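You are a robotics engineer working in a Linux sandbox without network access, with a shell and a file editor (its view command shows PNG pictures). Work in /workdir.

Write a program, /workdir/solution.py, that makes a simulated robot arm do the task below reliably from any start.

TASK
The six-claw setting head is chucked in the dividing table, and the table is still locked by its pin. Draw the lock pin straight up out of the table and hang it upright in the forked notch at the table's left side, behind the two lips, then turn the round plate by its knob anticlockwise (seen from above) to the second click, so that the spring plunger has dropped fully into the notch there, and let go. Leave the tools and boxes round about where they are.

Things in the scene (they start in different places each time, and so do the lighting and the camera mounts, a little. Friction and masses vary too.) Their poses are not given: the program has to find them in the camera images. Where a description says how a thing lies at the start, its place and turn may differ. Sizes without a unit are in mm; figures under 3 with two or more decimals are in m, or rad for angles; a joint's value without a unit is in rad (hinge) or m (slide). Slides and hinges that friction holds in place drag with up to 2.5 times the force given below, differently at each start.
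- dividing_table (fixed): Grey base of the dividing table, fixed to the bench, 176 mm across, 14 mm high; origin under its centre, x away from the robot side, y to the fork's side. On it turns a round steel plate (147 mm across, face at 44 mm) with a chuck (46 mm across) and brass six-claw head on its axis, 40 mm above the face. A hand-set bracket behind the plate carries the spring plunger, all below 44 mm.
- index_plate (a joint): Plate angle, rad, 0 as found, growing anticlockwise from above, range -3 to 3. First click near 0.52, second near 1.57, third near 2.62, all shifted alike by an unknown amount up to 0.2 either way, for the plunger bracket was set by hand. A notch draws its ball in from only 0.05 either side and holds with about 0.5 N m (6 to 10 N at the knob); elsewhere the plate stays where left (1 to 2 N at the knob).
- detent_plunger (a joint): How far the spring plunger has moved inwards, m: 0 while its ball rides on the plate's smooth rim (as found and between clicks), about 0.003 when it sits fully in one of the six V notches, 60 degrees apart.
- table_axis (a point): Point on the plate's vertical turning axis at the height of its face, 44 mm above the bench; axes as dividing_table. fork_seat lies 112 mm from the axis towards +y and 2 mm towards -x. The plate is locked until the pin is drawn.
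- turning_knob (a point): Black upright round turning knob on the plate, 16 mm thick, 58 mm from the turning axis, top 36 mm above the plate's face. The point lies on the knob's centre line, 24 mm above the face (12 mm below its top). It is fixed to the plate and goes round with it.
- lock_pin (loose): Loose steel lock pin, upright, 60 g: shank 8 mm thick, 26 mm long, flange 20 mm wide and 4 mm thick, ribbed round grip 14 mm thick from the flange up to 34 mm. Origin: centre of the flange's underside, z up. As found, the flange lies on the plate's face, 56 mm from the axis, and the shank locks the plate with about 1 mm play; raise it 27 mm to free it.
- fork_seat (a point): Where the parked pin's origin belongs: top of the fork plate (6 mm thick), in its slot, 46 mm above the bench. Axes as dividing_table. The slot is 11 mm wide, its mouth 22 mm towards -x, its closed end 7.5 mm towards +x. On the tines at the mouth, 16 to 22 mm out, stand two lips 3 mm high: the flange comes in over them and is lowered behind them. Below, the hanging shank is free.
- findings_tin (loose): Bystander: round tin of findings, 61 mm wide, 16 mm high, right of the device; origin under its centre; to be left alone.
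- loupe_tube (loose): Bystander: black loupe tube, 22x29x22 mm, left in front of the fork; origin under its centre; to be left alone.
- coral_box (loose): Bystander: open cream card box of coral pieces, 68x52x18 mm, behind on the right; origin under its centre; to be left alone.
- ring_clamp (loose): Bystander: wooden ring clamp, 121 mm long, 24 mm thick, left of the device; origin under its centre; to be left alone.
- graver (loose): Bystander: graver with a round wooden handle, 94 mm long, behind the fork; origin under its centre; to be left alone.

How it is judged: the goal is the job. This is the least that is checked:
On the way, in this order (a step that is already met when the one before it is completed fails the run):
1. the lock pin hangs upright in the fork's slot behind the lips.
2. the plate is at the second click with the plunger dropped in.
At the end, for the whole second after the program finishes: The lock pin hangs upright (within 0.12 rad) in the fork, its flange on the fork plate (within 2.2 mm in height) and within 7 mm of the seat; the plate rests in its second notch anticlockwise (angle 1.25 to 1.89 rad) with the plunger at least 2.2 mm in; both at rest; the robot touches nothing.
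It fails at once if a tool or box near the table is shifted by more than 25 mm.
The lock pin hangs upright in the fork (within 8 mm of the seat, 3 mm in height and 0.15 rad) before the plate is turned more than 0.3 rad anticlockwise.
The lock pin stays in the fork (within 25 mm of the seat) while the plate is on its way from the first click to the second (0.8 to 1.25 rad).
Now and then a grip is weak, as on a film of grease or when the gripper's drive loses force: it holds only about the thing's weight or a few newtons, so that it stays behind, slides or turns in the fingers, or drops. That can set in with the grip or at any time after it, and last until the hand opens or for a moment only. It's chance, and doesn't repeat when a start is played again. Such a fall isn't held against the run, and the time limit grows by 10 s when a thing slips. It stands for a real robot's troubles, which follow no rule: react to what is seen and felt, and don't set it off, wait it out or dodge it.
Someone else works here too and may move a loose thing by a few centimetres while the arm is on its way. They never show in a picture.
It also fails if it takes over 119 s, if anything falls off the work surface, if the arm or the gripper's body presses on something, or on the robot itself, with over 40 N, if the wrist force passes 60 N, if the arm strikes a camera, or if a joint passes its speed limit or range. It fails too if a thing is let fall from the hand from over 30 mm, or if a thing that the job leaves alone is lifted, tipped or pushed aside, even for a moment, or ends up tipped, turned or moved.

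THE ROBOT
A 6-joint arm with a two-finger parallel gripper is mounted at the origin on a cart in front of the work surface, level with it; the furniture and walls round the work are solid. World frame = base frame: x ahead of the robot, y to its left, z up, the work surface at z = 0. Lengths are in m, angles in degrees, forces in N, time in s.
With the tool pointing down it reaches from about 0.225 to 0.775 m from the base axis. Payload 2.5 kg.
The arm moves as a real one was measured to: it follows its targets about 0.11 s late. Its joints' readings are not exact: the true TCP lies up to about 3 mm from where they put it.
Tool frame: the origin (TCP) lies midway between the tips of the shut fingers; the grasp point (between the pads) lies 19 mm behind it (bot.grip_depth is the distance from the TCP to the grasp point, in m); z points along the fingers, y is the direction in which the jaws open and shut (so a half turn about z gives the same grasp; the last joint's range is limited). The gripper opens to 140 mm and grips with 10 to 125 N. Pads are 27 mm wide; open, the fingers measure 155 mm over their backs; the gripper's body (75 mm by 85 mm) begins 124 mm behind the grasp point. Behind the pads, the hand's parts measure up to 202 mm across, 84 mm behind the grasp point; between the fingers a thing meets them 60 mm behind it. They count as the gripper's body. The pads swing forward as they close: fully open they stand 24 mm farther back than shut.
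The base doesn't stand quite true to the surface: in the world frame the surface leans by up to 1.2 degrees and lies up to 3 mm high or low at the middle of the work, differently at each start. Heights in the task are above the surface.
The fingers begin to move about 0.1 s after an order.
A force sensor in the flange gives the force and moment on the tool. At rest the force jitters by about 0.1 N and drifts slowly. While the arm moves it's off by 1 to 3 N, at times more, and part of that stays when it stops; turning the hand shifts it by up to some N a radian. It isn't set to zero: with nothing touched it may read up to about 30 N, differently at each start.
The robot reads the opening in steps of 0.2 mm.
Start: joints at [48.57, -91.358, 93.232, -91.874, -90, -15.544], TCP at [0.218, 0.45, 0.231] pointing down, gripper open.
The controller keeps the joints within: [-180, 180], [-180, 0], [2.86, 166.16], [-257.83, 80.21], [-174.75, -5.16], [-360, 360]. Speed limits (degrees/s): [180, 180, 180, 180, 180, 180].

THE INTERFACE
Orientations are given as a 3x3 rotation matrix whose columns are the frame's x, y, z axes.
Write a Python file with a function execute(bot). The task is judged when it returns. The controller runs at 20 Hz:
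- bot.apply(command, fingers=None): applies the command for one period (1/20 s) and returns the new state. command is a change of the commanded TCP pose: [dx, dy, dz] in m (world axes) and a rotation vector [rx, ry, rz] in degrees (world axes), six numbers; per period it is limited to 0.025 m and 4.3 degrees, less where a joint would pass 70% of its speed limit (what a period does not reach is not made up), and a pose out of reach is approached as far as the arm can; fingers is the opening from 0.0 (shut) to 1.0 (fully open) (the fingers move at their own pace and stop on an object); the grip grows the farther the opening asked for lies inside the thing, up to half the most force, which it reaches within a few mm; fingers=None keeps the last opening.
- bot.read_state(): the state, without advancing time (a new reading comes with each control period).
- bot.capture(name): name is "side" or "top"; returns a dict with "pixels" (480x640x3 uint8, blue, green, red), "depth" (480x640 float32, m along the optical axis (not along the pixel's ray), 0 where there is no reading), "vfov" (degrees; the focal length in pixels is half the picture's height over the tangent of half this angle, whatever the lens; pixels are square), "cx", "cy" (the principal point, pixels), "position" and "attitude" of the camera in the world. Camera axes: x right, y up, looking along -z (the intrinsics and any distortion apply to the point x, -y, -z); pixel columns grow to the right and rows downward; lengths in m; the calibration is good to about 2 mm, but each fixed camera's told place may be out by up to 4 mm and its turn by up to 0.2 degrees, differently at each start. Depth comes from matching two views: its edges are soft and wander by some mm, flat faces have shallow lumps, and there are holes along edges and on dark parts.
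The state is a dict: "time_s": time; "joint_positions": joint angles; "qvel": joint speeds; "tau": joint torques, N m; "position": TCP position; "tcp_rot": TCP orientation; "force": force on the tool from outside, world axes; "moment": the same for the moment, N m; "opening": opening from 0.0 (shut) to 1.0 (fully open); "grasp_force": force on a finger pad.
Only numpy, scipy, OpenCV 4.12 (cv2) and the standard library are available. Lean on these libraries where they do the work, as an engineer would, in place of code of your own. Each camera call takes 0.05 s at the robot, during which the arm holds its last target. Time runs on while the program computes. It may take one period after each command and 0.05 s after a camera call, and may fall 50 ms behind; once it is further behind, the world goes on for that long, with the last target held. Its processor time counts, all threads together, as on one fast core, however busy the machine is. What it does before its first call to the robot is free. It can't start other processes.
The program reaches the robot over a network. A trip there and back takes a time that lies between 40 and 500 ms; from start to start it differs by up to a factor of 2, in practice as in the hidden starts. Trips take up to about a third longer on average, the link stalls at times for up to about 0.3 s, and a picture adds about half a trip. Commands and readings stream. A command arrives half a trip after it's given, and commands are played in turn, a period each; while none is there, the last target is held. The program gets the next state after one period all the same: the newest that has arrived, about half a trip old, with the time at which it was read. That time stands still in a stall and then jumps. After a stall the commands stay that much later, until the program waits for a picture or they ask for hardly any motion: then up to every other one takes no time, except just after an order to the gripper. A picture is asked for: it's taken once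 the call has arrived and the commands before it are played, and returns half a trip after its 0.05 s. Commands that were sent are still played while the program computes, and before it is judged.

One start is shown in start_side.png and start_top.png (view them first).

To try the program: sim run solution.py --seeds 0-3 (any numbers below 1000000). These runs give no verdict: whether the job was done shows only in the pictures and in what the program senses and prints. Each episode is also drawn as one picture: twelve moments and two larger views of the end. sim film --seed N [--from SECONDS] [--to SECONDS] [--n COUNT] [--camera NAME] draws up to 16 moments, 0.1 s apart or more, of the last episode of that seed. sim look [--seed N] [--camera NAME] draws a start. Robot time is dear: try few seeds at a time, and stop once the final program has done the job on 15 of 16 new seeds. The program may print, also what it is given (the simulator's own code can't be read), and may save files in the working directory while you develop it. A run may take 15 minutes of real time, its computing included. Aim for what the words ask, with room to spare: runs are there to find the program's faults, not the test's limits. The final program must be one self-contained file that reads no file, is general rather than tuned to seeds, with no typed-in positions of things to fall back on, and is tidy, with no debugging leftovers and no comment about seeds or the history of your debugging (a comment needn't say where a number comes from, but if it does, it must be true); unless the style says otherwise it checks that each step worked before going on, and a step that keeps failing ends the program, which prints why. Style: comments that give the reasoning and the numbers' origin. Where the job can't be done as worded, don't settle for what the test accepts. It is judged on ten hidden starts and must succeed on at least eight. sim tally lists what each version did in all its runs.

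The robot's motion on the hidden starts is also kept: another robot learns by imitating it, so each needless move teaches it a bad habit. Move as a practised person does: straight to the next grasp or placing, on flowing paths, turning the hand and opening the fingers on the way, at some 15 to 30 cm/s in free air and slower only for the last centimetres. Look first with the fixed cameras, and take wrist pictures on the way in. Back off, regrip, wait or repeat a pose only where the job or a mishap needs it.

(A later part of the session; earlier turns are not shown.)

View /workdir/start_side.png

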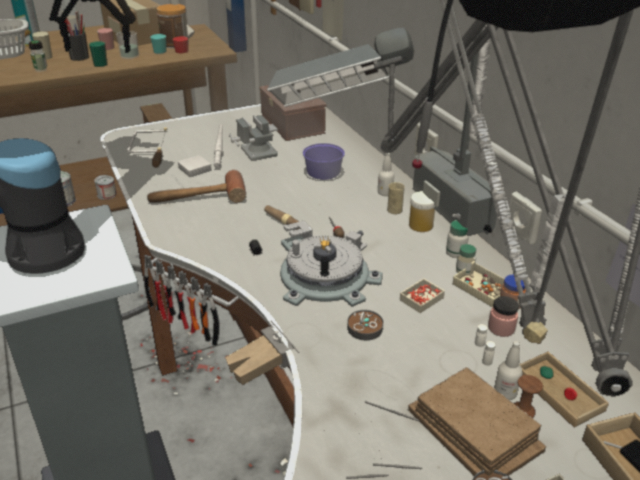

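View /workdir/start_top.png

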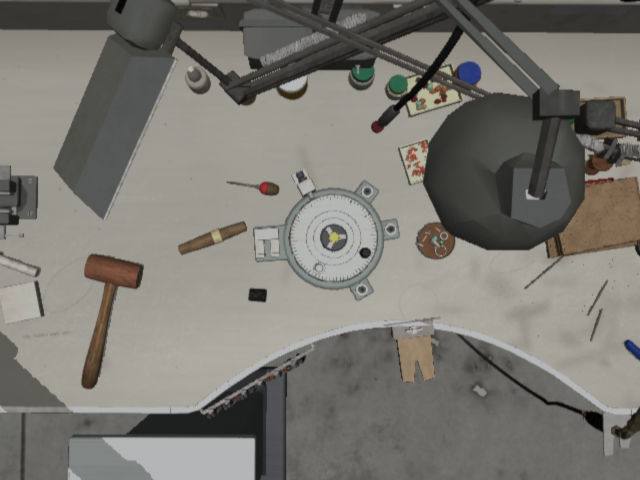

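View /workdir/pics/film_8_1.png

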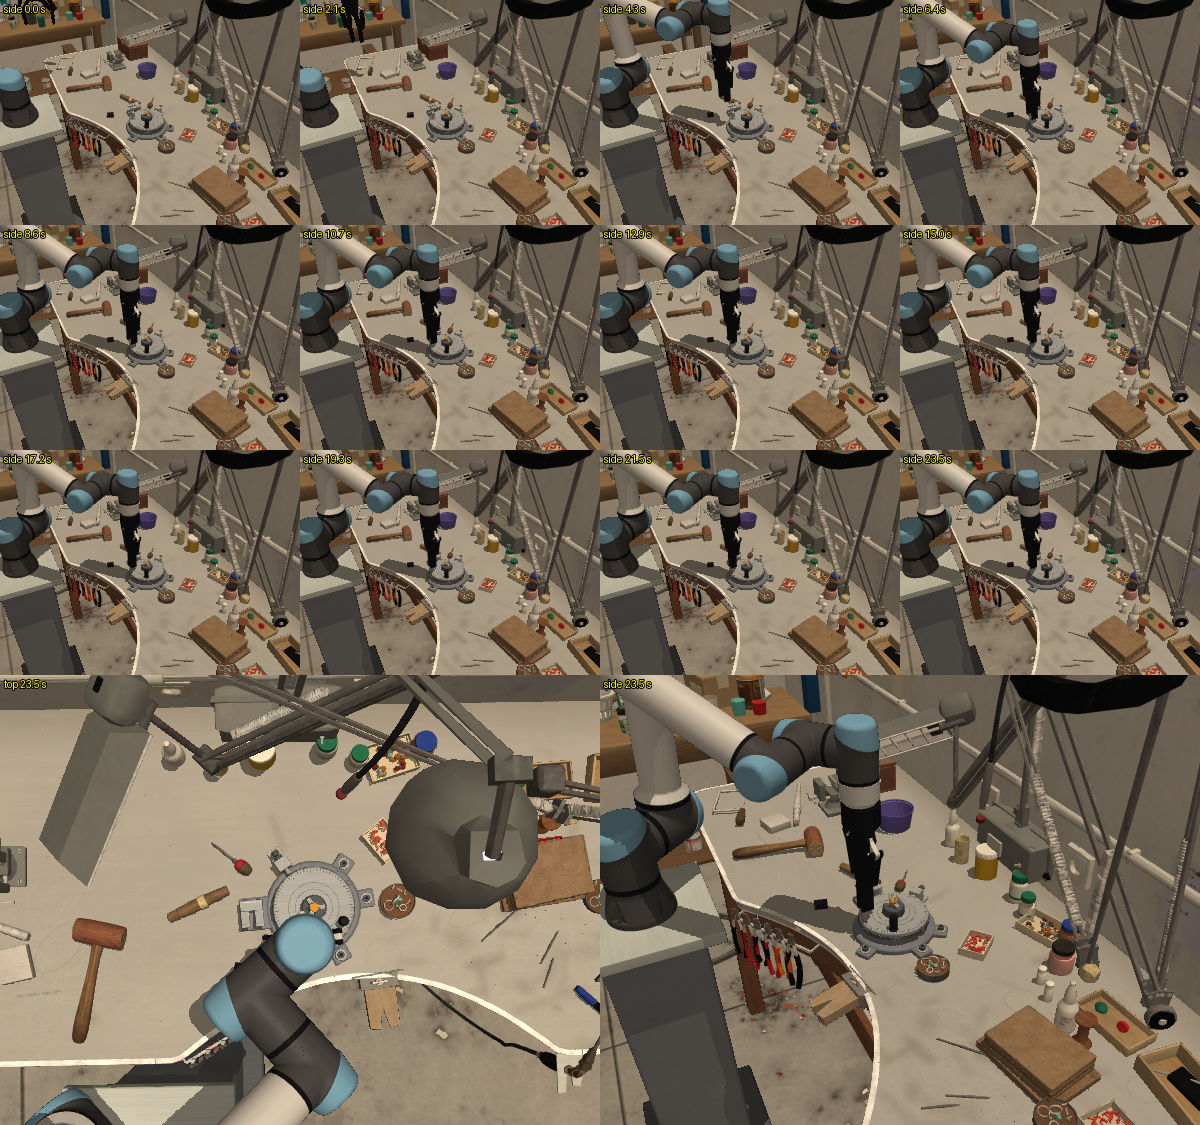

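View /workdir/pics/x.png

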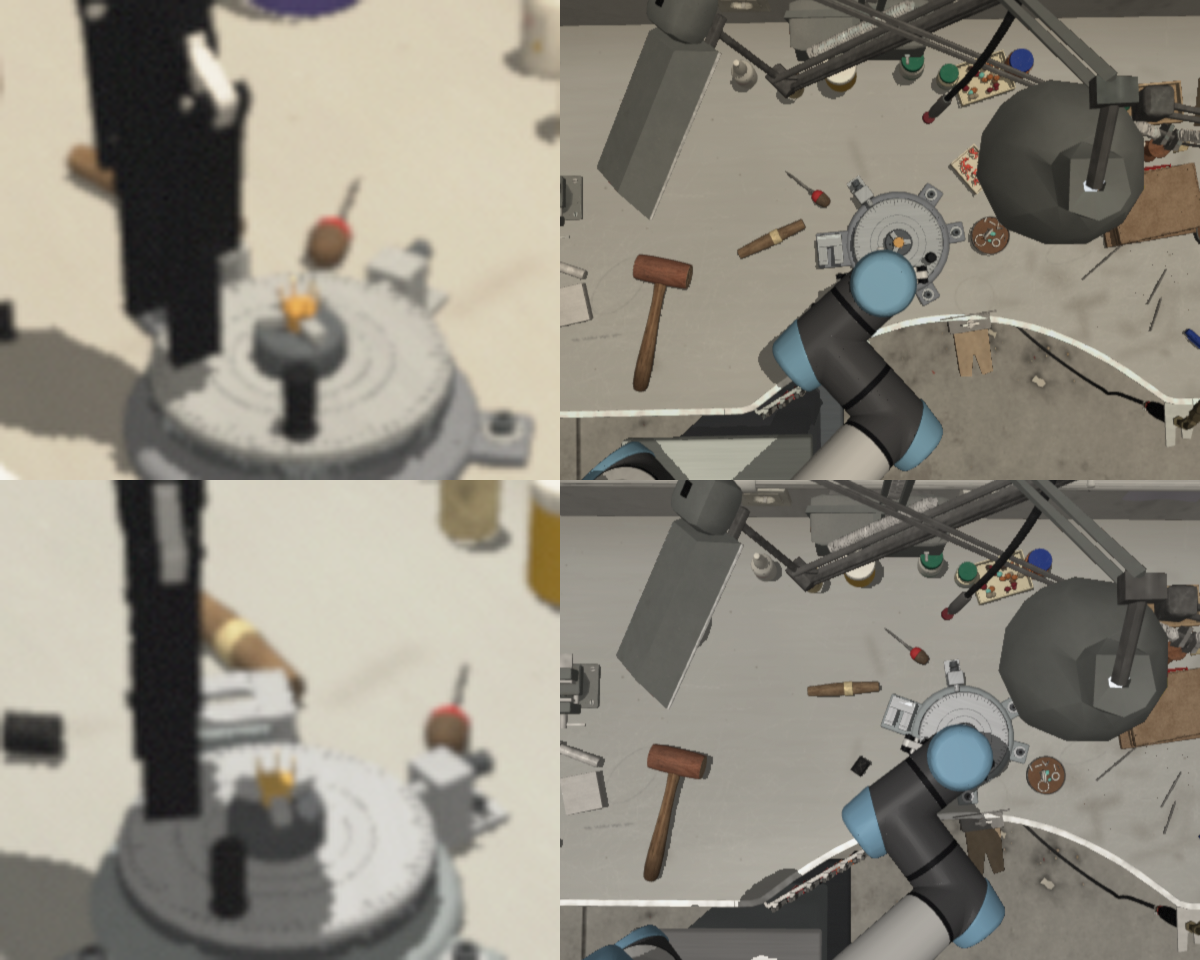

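```bash
cd /workdir; cat > ctl.py <<'E'

PIN_WIDTH, KNOB_WIDTH = 14.2 * MM, 16.2 * MM
APPROACH_OPENING = 40 * MM
TIP_HEIGHT = 13 * MM
SQUEEZE = 2.1 * MM
UP = np.array([0.0, 0.0, 1.0])
BRACKET_NOMINAL = np.radians(20)


class Arm:
    def __init__(self, bot):
        self.bot = bot
        self.state = bot.read_state()
        self.position, self.rotation = np.array(self.state["position"]), np.array(self.state["tcp_rot"])
        self.opening = self.state["opening"] * FULL_OPENING
        self.lag = 0.8

    @property
    def gap(self):
        return self.state["opening"] * FULL_OPENING

    @property
    def deflection(self):
        return self.state["position"] - self.position

    def step(self, position=None, rotation=None, opening=None):
        position = self.position if position is None else position
        rotation = self.rotation if rotation is None else rotation
        turn = Rotation.from_matrix(rotation @ self.rotation.T).as_rotvec(degrees=True)
        fingers = None if opening is None else opening / FULL_OPENING
        self.state = self.bot.apply(np.r_[position - self.position, turn], fingers)
        self.position, self.rotation = position, rotation
        self.opening = self.opening if opening is None else opening

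    def wait_for(self, condition, timeout=2.5):
        for _ in range(round(timeout / DT)):
            if condition():
                return True
            self.step()
        return condition()

    def settle(self):
        for _ in range(round(self.lag / DT)):
            self.step()
        due = self.state["time_s"] + DT
        self.wait_for(lambda: self.state["time_s"] > due and np.abs(self.state["qvel"]).max() < 0.2)

    def look(self, camera):
        picture = Picture(self.bot.capture(camera))
        self.state = self.bot.read_state()
        return picture

    def follow(self, points, speeds, rotation=None, opening=None, change=(0.0, 0.8), stop=None):
        points = np.vstack([self.position, points])
        degree = min(2, len(points) - 1)
        knots = np.r_[[0] * degree, np.linspace(0, 1, len(points) - degree + 1), [1] * degree]
        u = np.linspace(0, 1, 600)
        path = BSpline(knots, points, degree)(u)
        limit = BSpline(knots, np.r_[speeds[0], speeds], degree)(u)
        ds = np.maximum(np.linalg.norm(np.diff(path, axis=0), axis=1), 1e-9)
        s = np.r_[0, np.cumsum(ds)]
        share = np.clip((s / s[-1] - change[0]) / (change[1] - change[0]), 0, 1)
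        share = share ** 2 * (3 - 2 * share)
        start, first_opening = self.rotation, self.opening
        turn = np.zeros(3) if rotation is None else Rotation.from_matrix(rotation @ start.T).as_rotvec()
        bend = np.linalg.norm(np.gradient(np.gradient(path, s, axis=0), s, axis=0), axis=1)
        limit = np.minimum(limit, np.sqrt(0.6 / (bend + 1e-6)))
        limit = np.minimum(limit, np.radians(70) / (np.linalg.norm(turn) * np.gradient(share, s) + 1e-6))
        limit[[0, -1]] = 0
        ramp = 2 * 0.5 * s
        squared = np.minimum(np.minimum.accumulate(limit ** 2 - ramp) + ramp,
                             np.minimum.accumulate((limit ** 2 + ramp)[::-1])[::-1] - ramp)
        speed = np.sqrt(np.maximum(squared, 0))
        time = np.r_[0, np.cumsum(2 * ds / (speed[1:] + speed[:-1] + 1e-9))]
        sent, lags = [], []
        for t in np.linspace(0, time[-1], int(time[-1] / DT) + 2)[1:]:
            part = np.interp(t, time, share)
            self.step(np.array([np.interp(t, time, axis) for axis in path.T]),
                      Rotation.from_rotvec(part * turn).as_matrix() @ start,
                      None if opening is None else first_opening + part * (opening - first_opening))
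            sent.append(self.position)
            if np.linalg.norm(self.state["position"] - points[0]) > 20 * MM:
                lags.append(np.linalg.norm(np.array(sent[::-1]) - self.state["position"], axis=1).argmin() * DT)
            if stop is not None and stop():
                return False
        if len(lags) > 10:
            self.lag = np.median(lags)
        return True


def hand(table, jaw_angle):
    """Hand square to the plate, jaws closing along the given direction of the table."""
    return table.axes @ turn_z(jaw_angle - np.pi / 2) @ np.diag([-1.0, 1.0, -1.0])


def close_on(arm, width):
    jaw = arm.rotation[:, 1]
    start = arm.position
    arm.wait_for(lambda: np.linalg.norm(arm.deflection) < 15 * MM)
    loose = width + 1.2 * MM
    rest, readings, shift, target = None, [], 0.0, 0.0
    for _ in range(100):
        order = max(arm.opening - 1.2 * MM, loose)
        shift += np.clip(target - shift, -0.8 * MM, 0.8 * MM)
        arm.step(start + shift * jaw, opening=order)
        pad = arm.state["grasp_force"]
        if pad < 0.05 and not readings:
            rest = arm.state["force"]
        elif rest is not None and pad > 0.3 and arm.gap > width + 0.8 * MM:
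            readings.append([(arm.state["position"] - start) @ jaw, (arm.gap - width) / 2 + 0.7 * MM * pad + 0.3 * MM,
                             (arm.state["force"] - rest) @ jaw])
            hand_at, reach, push = np.transpose(readings)
            target = np.median(hand_at + np.sign(push.sum()) * reach)
        if arm.gap < loose + 0.5 * MM and abs(target - shift) < 0.1 * MM:
            break
    print('close', np.round(np.array(readings) * [1e3, 1e3, 1], 2).tolist(), 'target %.2f' % (target / MM))
    arm.step(opening=width - SQUEEZE)
    arm.wait_for(lambda: arm.state["grasp_force"] > 10)
    arm.step(); arm.step()
    print('gripped t%.2f' % arm.state['time_s'], arm.gap, arm.state['grasp_force'], 'defl', (arm.deflection @ arm.rotation / MM).round(2), 'F', ((arm.state['force'] - rest) @ arm.rotation).round(1))
    return target


def execute(bot):
    arm = Arm(bot)
    top = arm.look("top")
    table = find_table(top)
    bracket = find_bracket(top, table)
    up = table.axes[:, 2]
    pin = polar(PIN_R, PIN_ANGLE, FACE_Z)
    grip = table.world(pin + TIP_HEIGHT * UP)
    arm.follow([grip + 0.10 * up, grip + 30 * MM * up, grip], [0.3, 0.15, 0.05], hand(table, -np.pi / 2), APPROACH_OPENING)
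    print('lag', arm.lag)
    close_on(arm, PIN_WIDTH)
    held = table.local(arm.state["position"]) - pin
    print('held', held / MM)
    route = np.array([pin + 38 * MM * UP, pin + 50 * MM * UP + [0, 0.004, 0], SEAT + np.array([-44, -35, 40]) * MM,
                      SEAT + np.array([-42, 0, 20]) * MM, SEAT + np.array([-24, 0, 18]) * MM, SEAT + np.array([-1, 0, 18]) * MM,
                      SEAT + np.array([-1, 0, 6]) * MM, SEAT + np.array([-1, 0, -1]) * MM])
    arm.follow(table.world(route + held), [0.08, 0.15, 0.15, 0.08, 0.04, 0.04, 0.025, 0.01])
    arm.settle()
    print('seated t%.2f' % arm.state['time_s'], arm.state['grasp_force'], (arm.deflection @ table.axes / MM).round(2))
    if PROBE:
        p0 = arm.position + 4 * MM * up
        arm.follow([p0], [0.02])
        for axis, d in ((1, 4), (1, -4), (0, 8)):
            arm.follow([p0 + d * MM * table.axes[:, axis]], [0.02]); arm.settle()
            print('probe', axis, d, (arm.deflection @ table.axes / MM).round(2))
            arm.follow([p0], [0.02])
        arm.follow([p0 - 4 * MM * up], [0.02]); arm.settle()
    arm.step(opening=30 * MM)
    arm.wait_for(lambda: arm.state["grasp_force"] < 1)
    table = Frame(table.world([0, held[1], 0]), table.axes)
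    knob = table.world(polar(KNOB_R, KNOB_ANGLE, FACE_Z + TIP_HEIGHT))
    here = arm.position
    arm.follow([here + 26 * MM * up, here + 55 * MM * up, knob + 55 * MM * up, knob + 26 * MM * up, knob], [0.12, 0.25, 0.25, 0.12, 0.05],
               hand(table, KNOB_ANGLE + np.pi / 2), APPROACH_OPENING, change=(0.15, 0.85))
    arm.look('top')
    e = close_on(arm, KNOB_WIDTH)
    table = Frame(table.world([e / 0.866, 0, 0]), table.axes)
    arm.follow([table.world(polar(KNOB_R, KNOB_ANGLE, FACE_Z + TIP_HEIGHT))], [0.02])
    goal = np.pi / 2 + bracket - BRACKET_NOMINAL
    print('goal', np.degrees(goal))
    log = []
    for a in np.arange(0, goal + 0.2, 0.001 / KNOB_R):
        arm.step(table.world(polar(KNOB_R, KNOB_ANGLE + a, FACE_Z + TIP_HEIGHT)), hand(table, KNOB_ANGLE + a + np.pi / 2))
        p = table.local(arm.state['position']); b = np.arctan2(p[1], p[0])
        log.append(np.r_[np.degrees((b - KNOB_ANGLE + 1) % (2 * np.pi) - 1), arm.state['force'] @ table.axes @ turn_z(b), arm.state['grasp_force'], np.hypot(*p[:2]) / MM])
    np.savez('data/turn_%d' % (table.origin[1] * -1e4), log=log, goal=np.degrees(goal))
    arm.settle()
    arm.step(opening=30 * MM)
    arm.wait_for(lambda: arm.state["grasp_force"] < 1)
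    arm.follow([arm.position + 60 * MM * up], [0.15])
    arm.look('top'); arm.look('side')
PROBE = True
E
cat > wrap.py <<'E'

import pickle as _pk, os as _os
_execute = execute
class _Spy:
    def __init__(s, b): s.b = b; s.log = []; s.pics = []; s.grip_depth = b.grip_depth
    def apply(s, c, fingers=None):
        st = s.b.apply(c, fingers); s.log.append((np.array(c), fingers, st)); return st
    def read_state(s): return s.b.read_state()
    def capture(s, n):
        p = s.b.capture(n); s.pics.append((n, len(s.log), p)); return p
def execute(bot):
    s = _Spy(bot)
    try: _execute(s)
    finally:
        name = 'data/run_%d.pkl' % (s.pics[0][2]['position'][0] * 1e5)
        _pk.dump((s.log, s.pics), open(name, 'wb')); print(name)
E
cat core.py ctl.py wrap.py > e2.py; sim run e2.py --seeds 0-3
```

```text
seed 0: ran (33.07 s, 0.19 s of it while the program computed)
  peaks (forces smoothed over 0.04 s; joint_speed as a share of its limit): {'wrist_N': 20.93, 'joint_speed': 0.46}
  printed:
    table [ 0.4806 -0.3949  0.    ] yaw -19.50 fine -0.04 ring 0.031 lean [-0.04  0.66]
    bracket [(np.float64(26.9), 0.57), (np.float64(26.4), 0.31), (np.float64(28.0), 0.21), (np.float64(27.1), 1.0)]
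    lag 0.55
    close [[0.15, 1.25, 1.04], [0.15, 1.25, 0.67], [0.15, 1.25, 1.05]] target 1.40
    gripped t7.57 0.012782 17.05966293811798 defl [ 0.05 -0.02 -0.09] F [ 0.6 -0.4 -1. ]
    held [ 0.05283329 -1.38379785 13.09087051]
    seated t11.22 17.790144681930542 [ 0.4  -0.15  0.83]
    probe 1 4 [-0.06 -1.31  0.06]
    probe 1 -4 [-0.01  1.34 -0.17]
    probe 0 8 [-1.08 -0.   -0.46]
    close [[-0.03, 1.2, -0.29], [-0.06, 1.15, -0.56], [-0.06, 1.14, -0.36]] target -1.21
    gripped t22.14 0.014773999999999999 18.932691514492035 defl [-0.02  0.1  -0.1 ] F [-0.1  0.5 -0.7]
    goal 97.0999999999999
    data/run_44454.pkl
seed 1: ran (30.44 s, 0.19 s of it while the program computed)
  peaks (forces smoothed over 0.04 s; joint_speed as a share of its limit): {'wrist_N': 25.83, 'joint_speed': 0.45}
  printed:
    table [ 0.4709 -0.3061  0.    ] yaw 3.50 fine 0.97 ring 0.026 lean [-1.    0.06]
    bracket [(np.float64(29.9), 0.37), (np.float64(30.9), 0.32), (np.float64(29.8), 0.35), (np.float64(30.1), 0.98)]
    lag 0.45
    close [[0.09, 5.69, 1.52], [0.38, 5.34, 3.25], [0.61, 5.13, 4.3], [0.83, 4.92, 4.55], [1.06, 4.72, 5.54], [1.26, 4.34, 5.98], [1.39, 3.89, 6.69], [1.38, 3.49, 6.09], [1.47, 3.17, 5.22]] target 5.72
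    gripped t6.71 0.012782 16.816454529762268 defl [ 0.07 -0.07 -0.06] F [ 0.5 -2.  -0.9]
    held [ 0.07191445 -5.6565037  13.05584441]
    seated t10.26 17.406727373600006 [ 0.36 -0.33  0.65]
    probe 1 4 [-0.02 -1.33  0.35]
    probe 1 -4 [-0.01  1.22 -0.37]
    probe 0 8 [-0.87  0.01 -0.32]
    close [[0.05, 2.03, 2.05], [0.27, 2.68, 4.88], [0.38, 2.42, 4.57], [0.39, 2.37, 4.3], [0.39, 2.37, 4.38]] target 2.77
    gripped t20.23 0.014773999999999999 18.80745381116867 defl [-0.08 -0.17 -0.08] F [ 0.6 -2.7 -2.2]
    goal 100.09999999999988
    data/run_46916.pkl
seed 2: ran (29.75 s, 0.22 s of it while the program computed)
  peaks (forces smoothed over 0.04 s; joint_speed as a share of its limit): {'wrist_N': 24.08, 'joint_speed': 0.48}
  printed:
    table [ 0.4814 -0.2567  0.    ] yaw -17.25 fine 0.82 ring 0.025 lean [0.3  0.91]
    bracket [(np.float64(13.2), 0.43), (np.float64(21.0), 0.32), (np.float64(10.2), 0.27), (np.float64(21.8), 0.88)]
    lag 0.4
    close [[0.02, 2.21, 0.66], [0.25, 2.0, 2.31], [0.39, 1.84, 1.93], [0.42, 1.79, 1.87]] target 2.23
    gripped t6.51 0.012782 16.55865043401718 defl [ 0.08 -0.02 -0.09] F [-0.6 -0.5 -1. ]
    held [ 0.07710415 -2.2204835  13.08951524]
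    seated t10.02 17.11000621318817 [ 0.41 -0.09  0.63]
    probe 1 4 [ 0.   -1.23  0.05]
    probe 1 -4 [-0.    1.24 -0.07]
    probe 0 8 [-0.94  0.02 -0.41]
    close [[-0.29, 2.2, -3.89], [-0.3, 2.2, -3.7], [-0.29, 2.2, -4.21], [-0.3, 2.2, -3.69]] target -2.50
    gripped t19.98 0.014773999999999999 18.332997858524323 defl [-0.04  0.42 -0.16] F [-0.3  3.8  1.7]
    goal 91.7999999999999
    data/run_42588.pkl
seed 3: stopped at 20.98 s: the program stopped with an error, or used up its computing time (20.98 s, 0.25 s of it while the program computed)
  peaks (forces smoothed over 0.04 s; joint_speed as a share of its limit): {'wrist_N': 12.61, 'joint_speed': 0.45}
  printed:
    Traceback (most recent call last):
      File "/workdir/e2.py", line 330, in execute
        try: _execute(s)
             ~~~~~~~~^^^
      File "/workdir/e2.py", line 301, in execute
        e = close_on(arm, KNOB_WIDTH)
      File "/workdir/e2.py", line 258, in close_on
        print('close', np.round(np.array(readings) * [1e3, 1e3, 1], 2).tolist(), 'target %.2f' % (target / MM))
                                ~~~~~~~~~~~~~~~~~~~^~~~~~~~~~~~~~~
    ValueError: operands could not be broadcast together with shapes (0,) (3,) 
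    table [ 0.5138 -0.3649  0.    ] yaw 3.00 fine 0.30 ring 0.038 lean [1.1  0.22]
    bracket [(np.float64(11.0), 0.71), (np.float64(11.7), 0.4), (np.float64(10.5), 0.27), (np.float64(11.1), 1.29)]
    lag 0.5
    close [[-0.05, 2.13, -0.95], [-0.14, 1.96, -2.23], [-0.24, 1.95, -3.43], [-0.27, 1.89, -3.03]] target -2.17
    gripped t7.32 0.012782 15.896725952625275 defl [ 0.04  0.11 -0.08] F [-0.2  0.6 -0.6]
    held [ 0.03703908  2.06774572 13.08177247]
    seated t10.93 16.78533285856247 [ 0.45 -0.39  0.93]
    probe 1 4 [-0.05 -0.94  0.2 ]
    probe 1 -4 [ 0.02  1.47 -0.42]
    probe 0 8 [-0.84 -0.02 -0.3 ]
    data/run_41851.pkl
seed 0 drawn, picture: /workdir/pics/film_12_0.png
seed 1 drawn, picture: /workdir/pics/film_12_1.png
seed 2 drawn, picture: /workdir/pics/film_12_2.png
seed 3 drawn, picture: /workdir/pics/film_12_3.png
4 run
```

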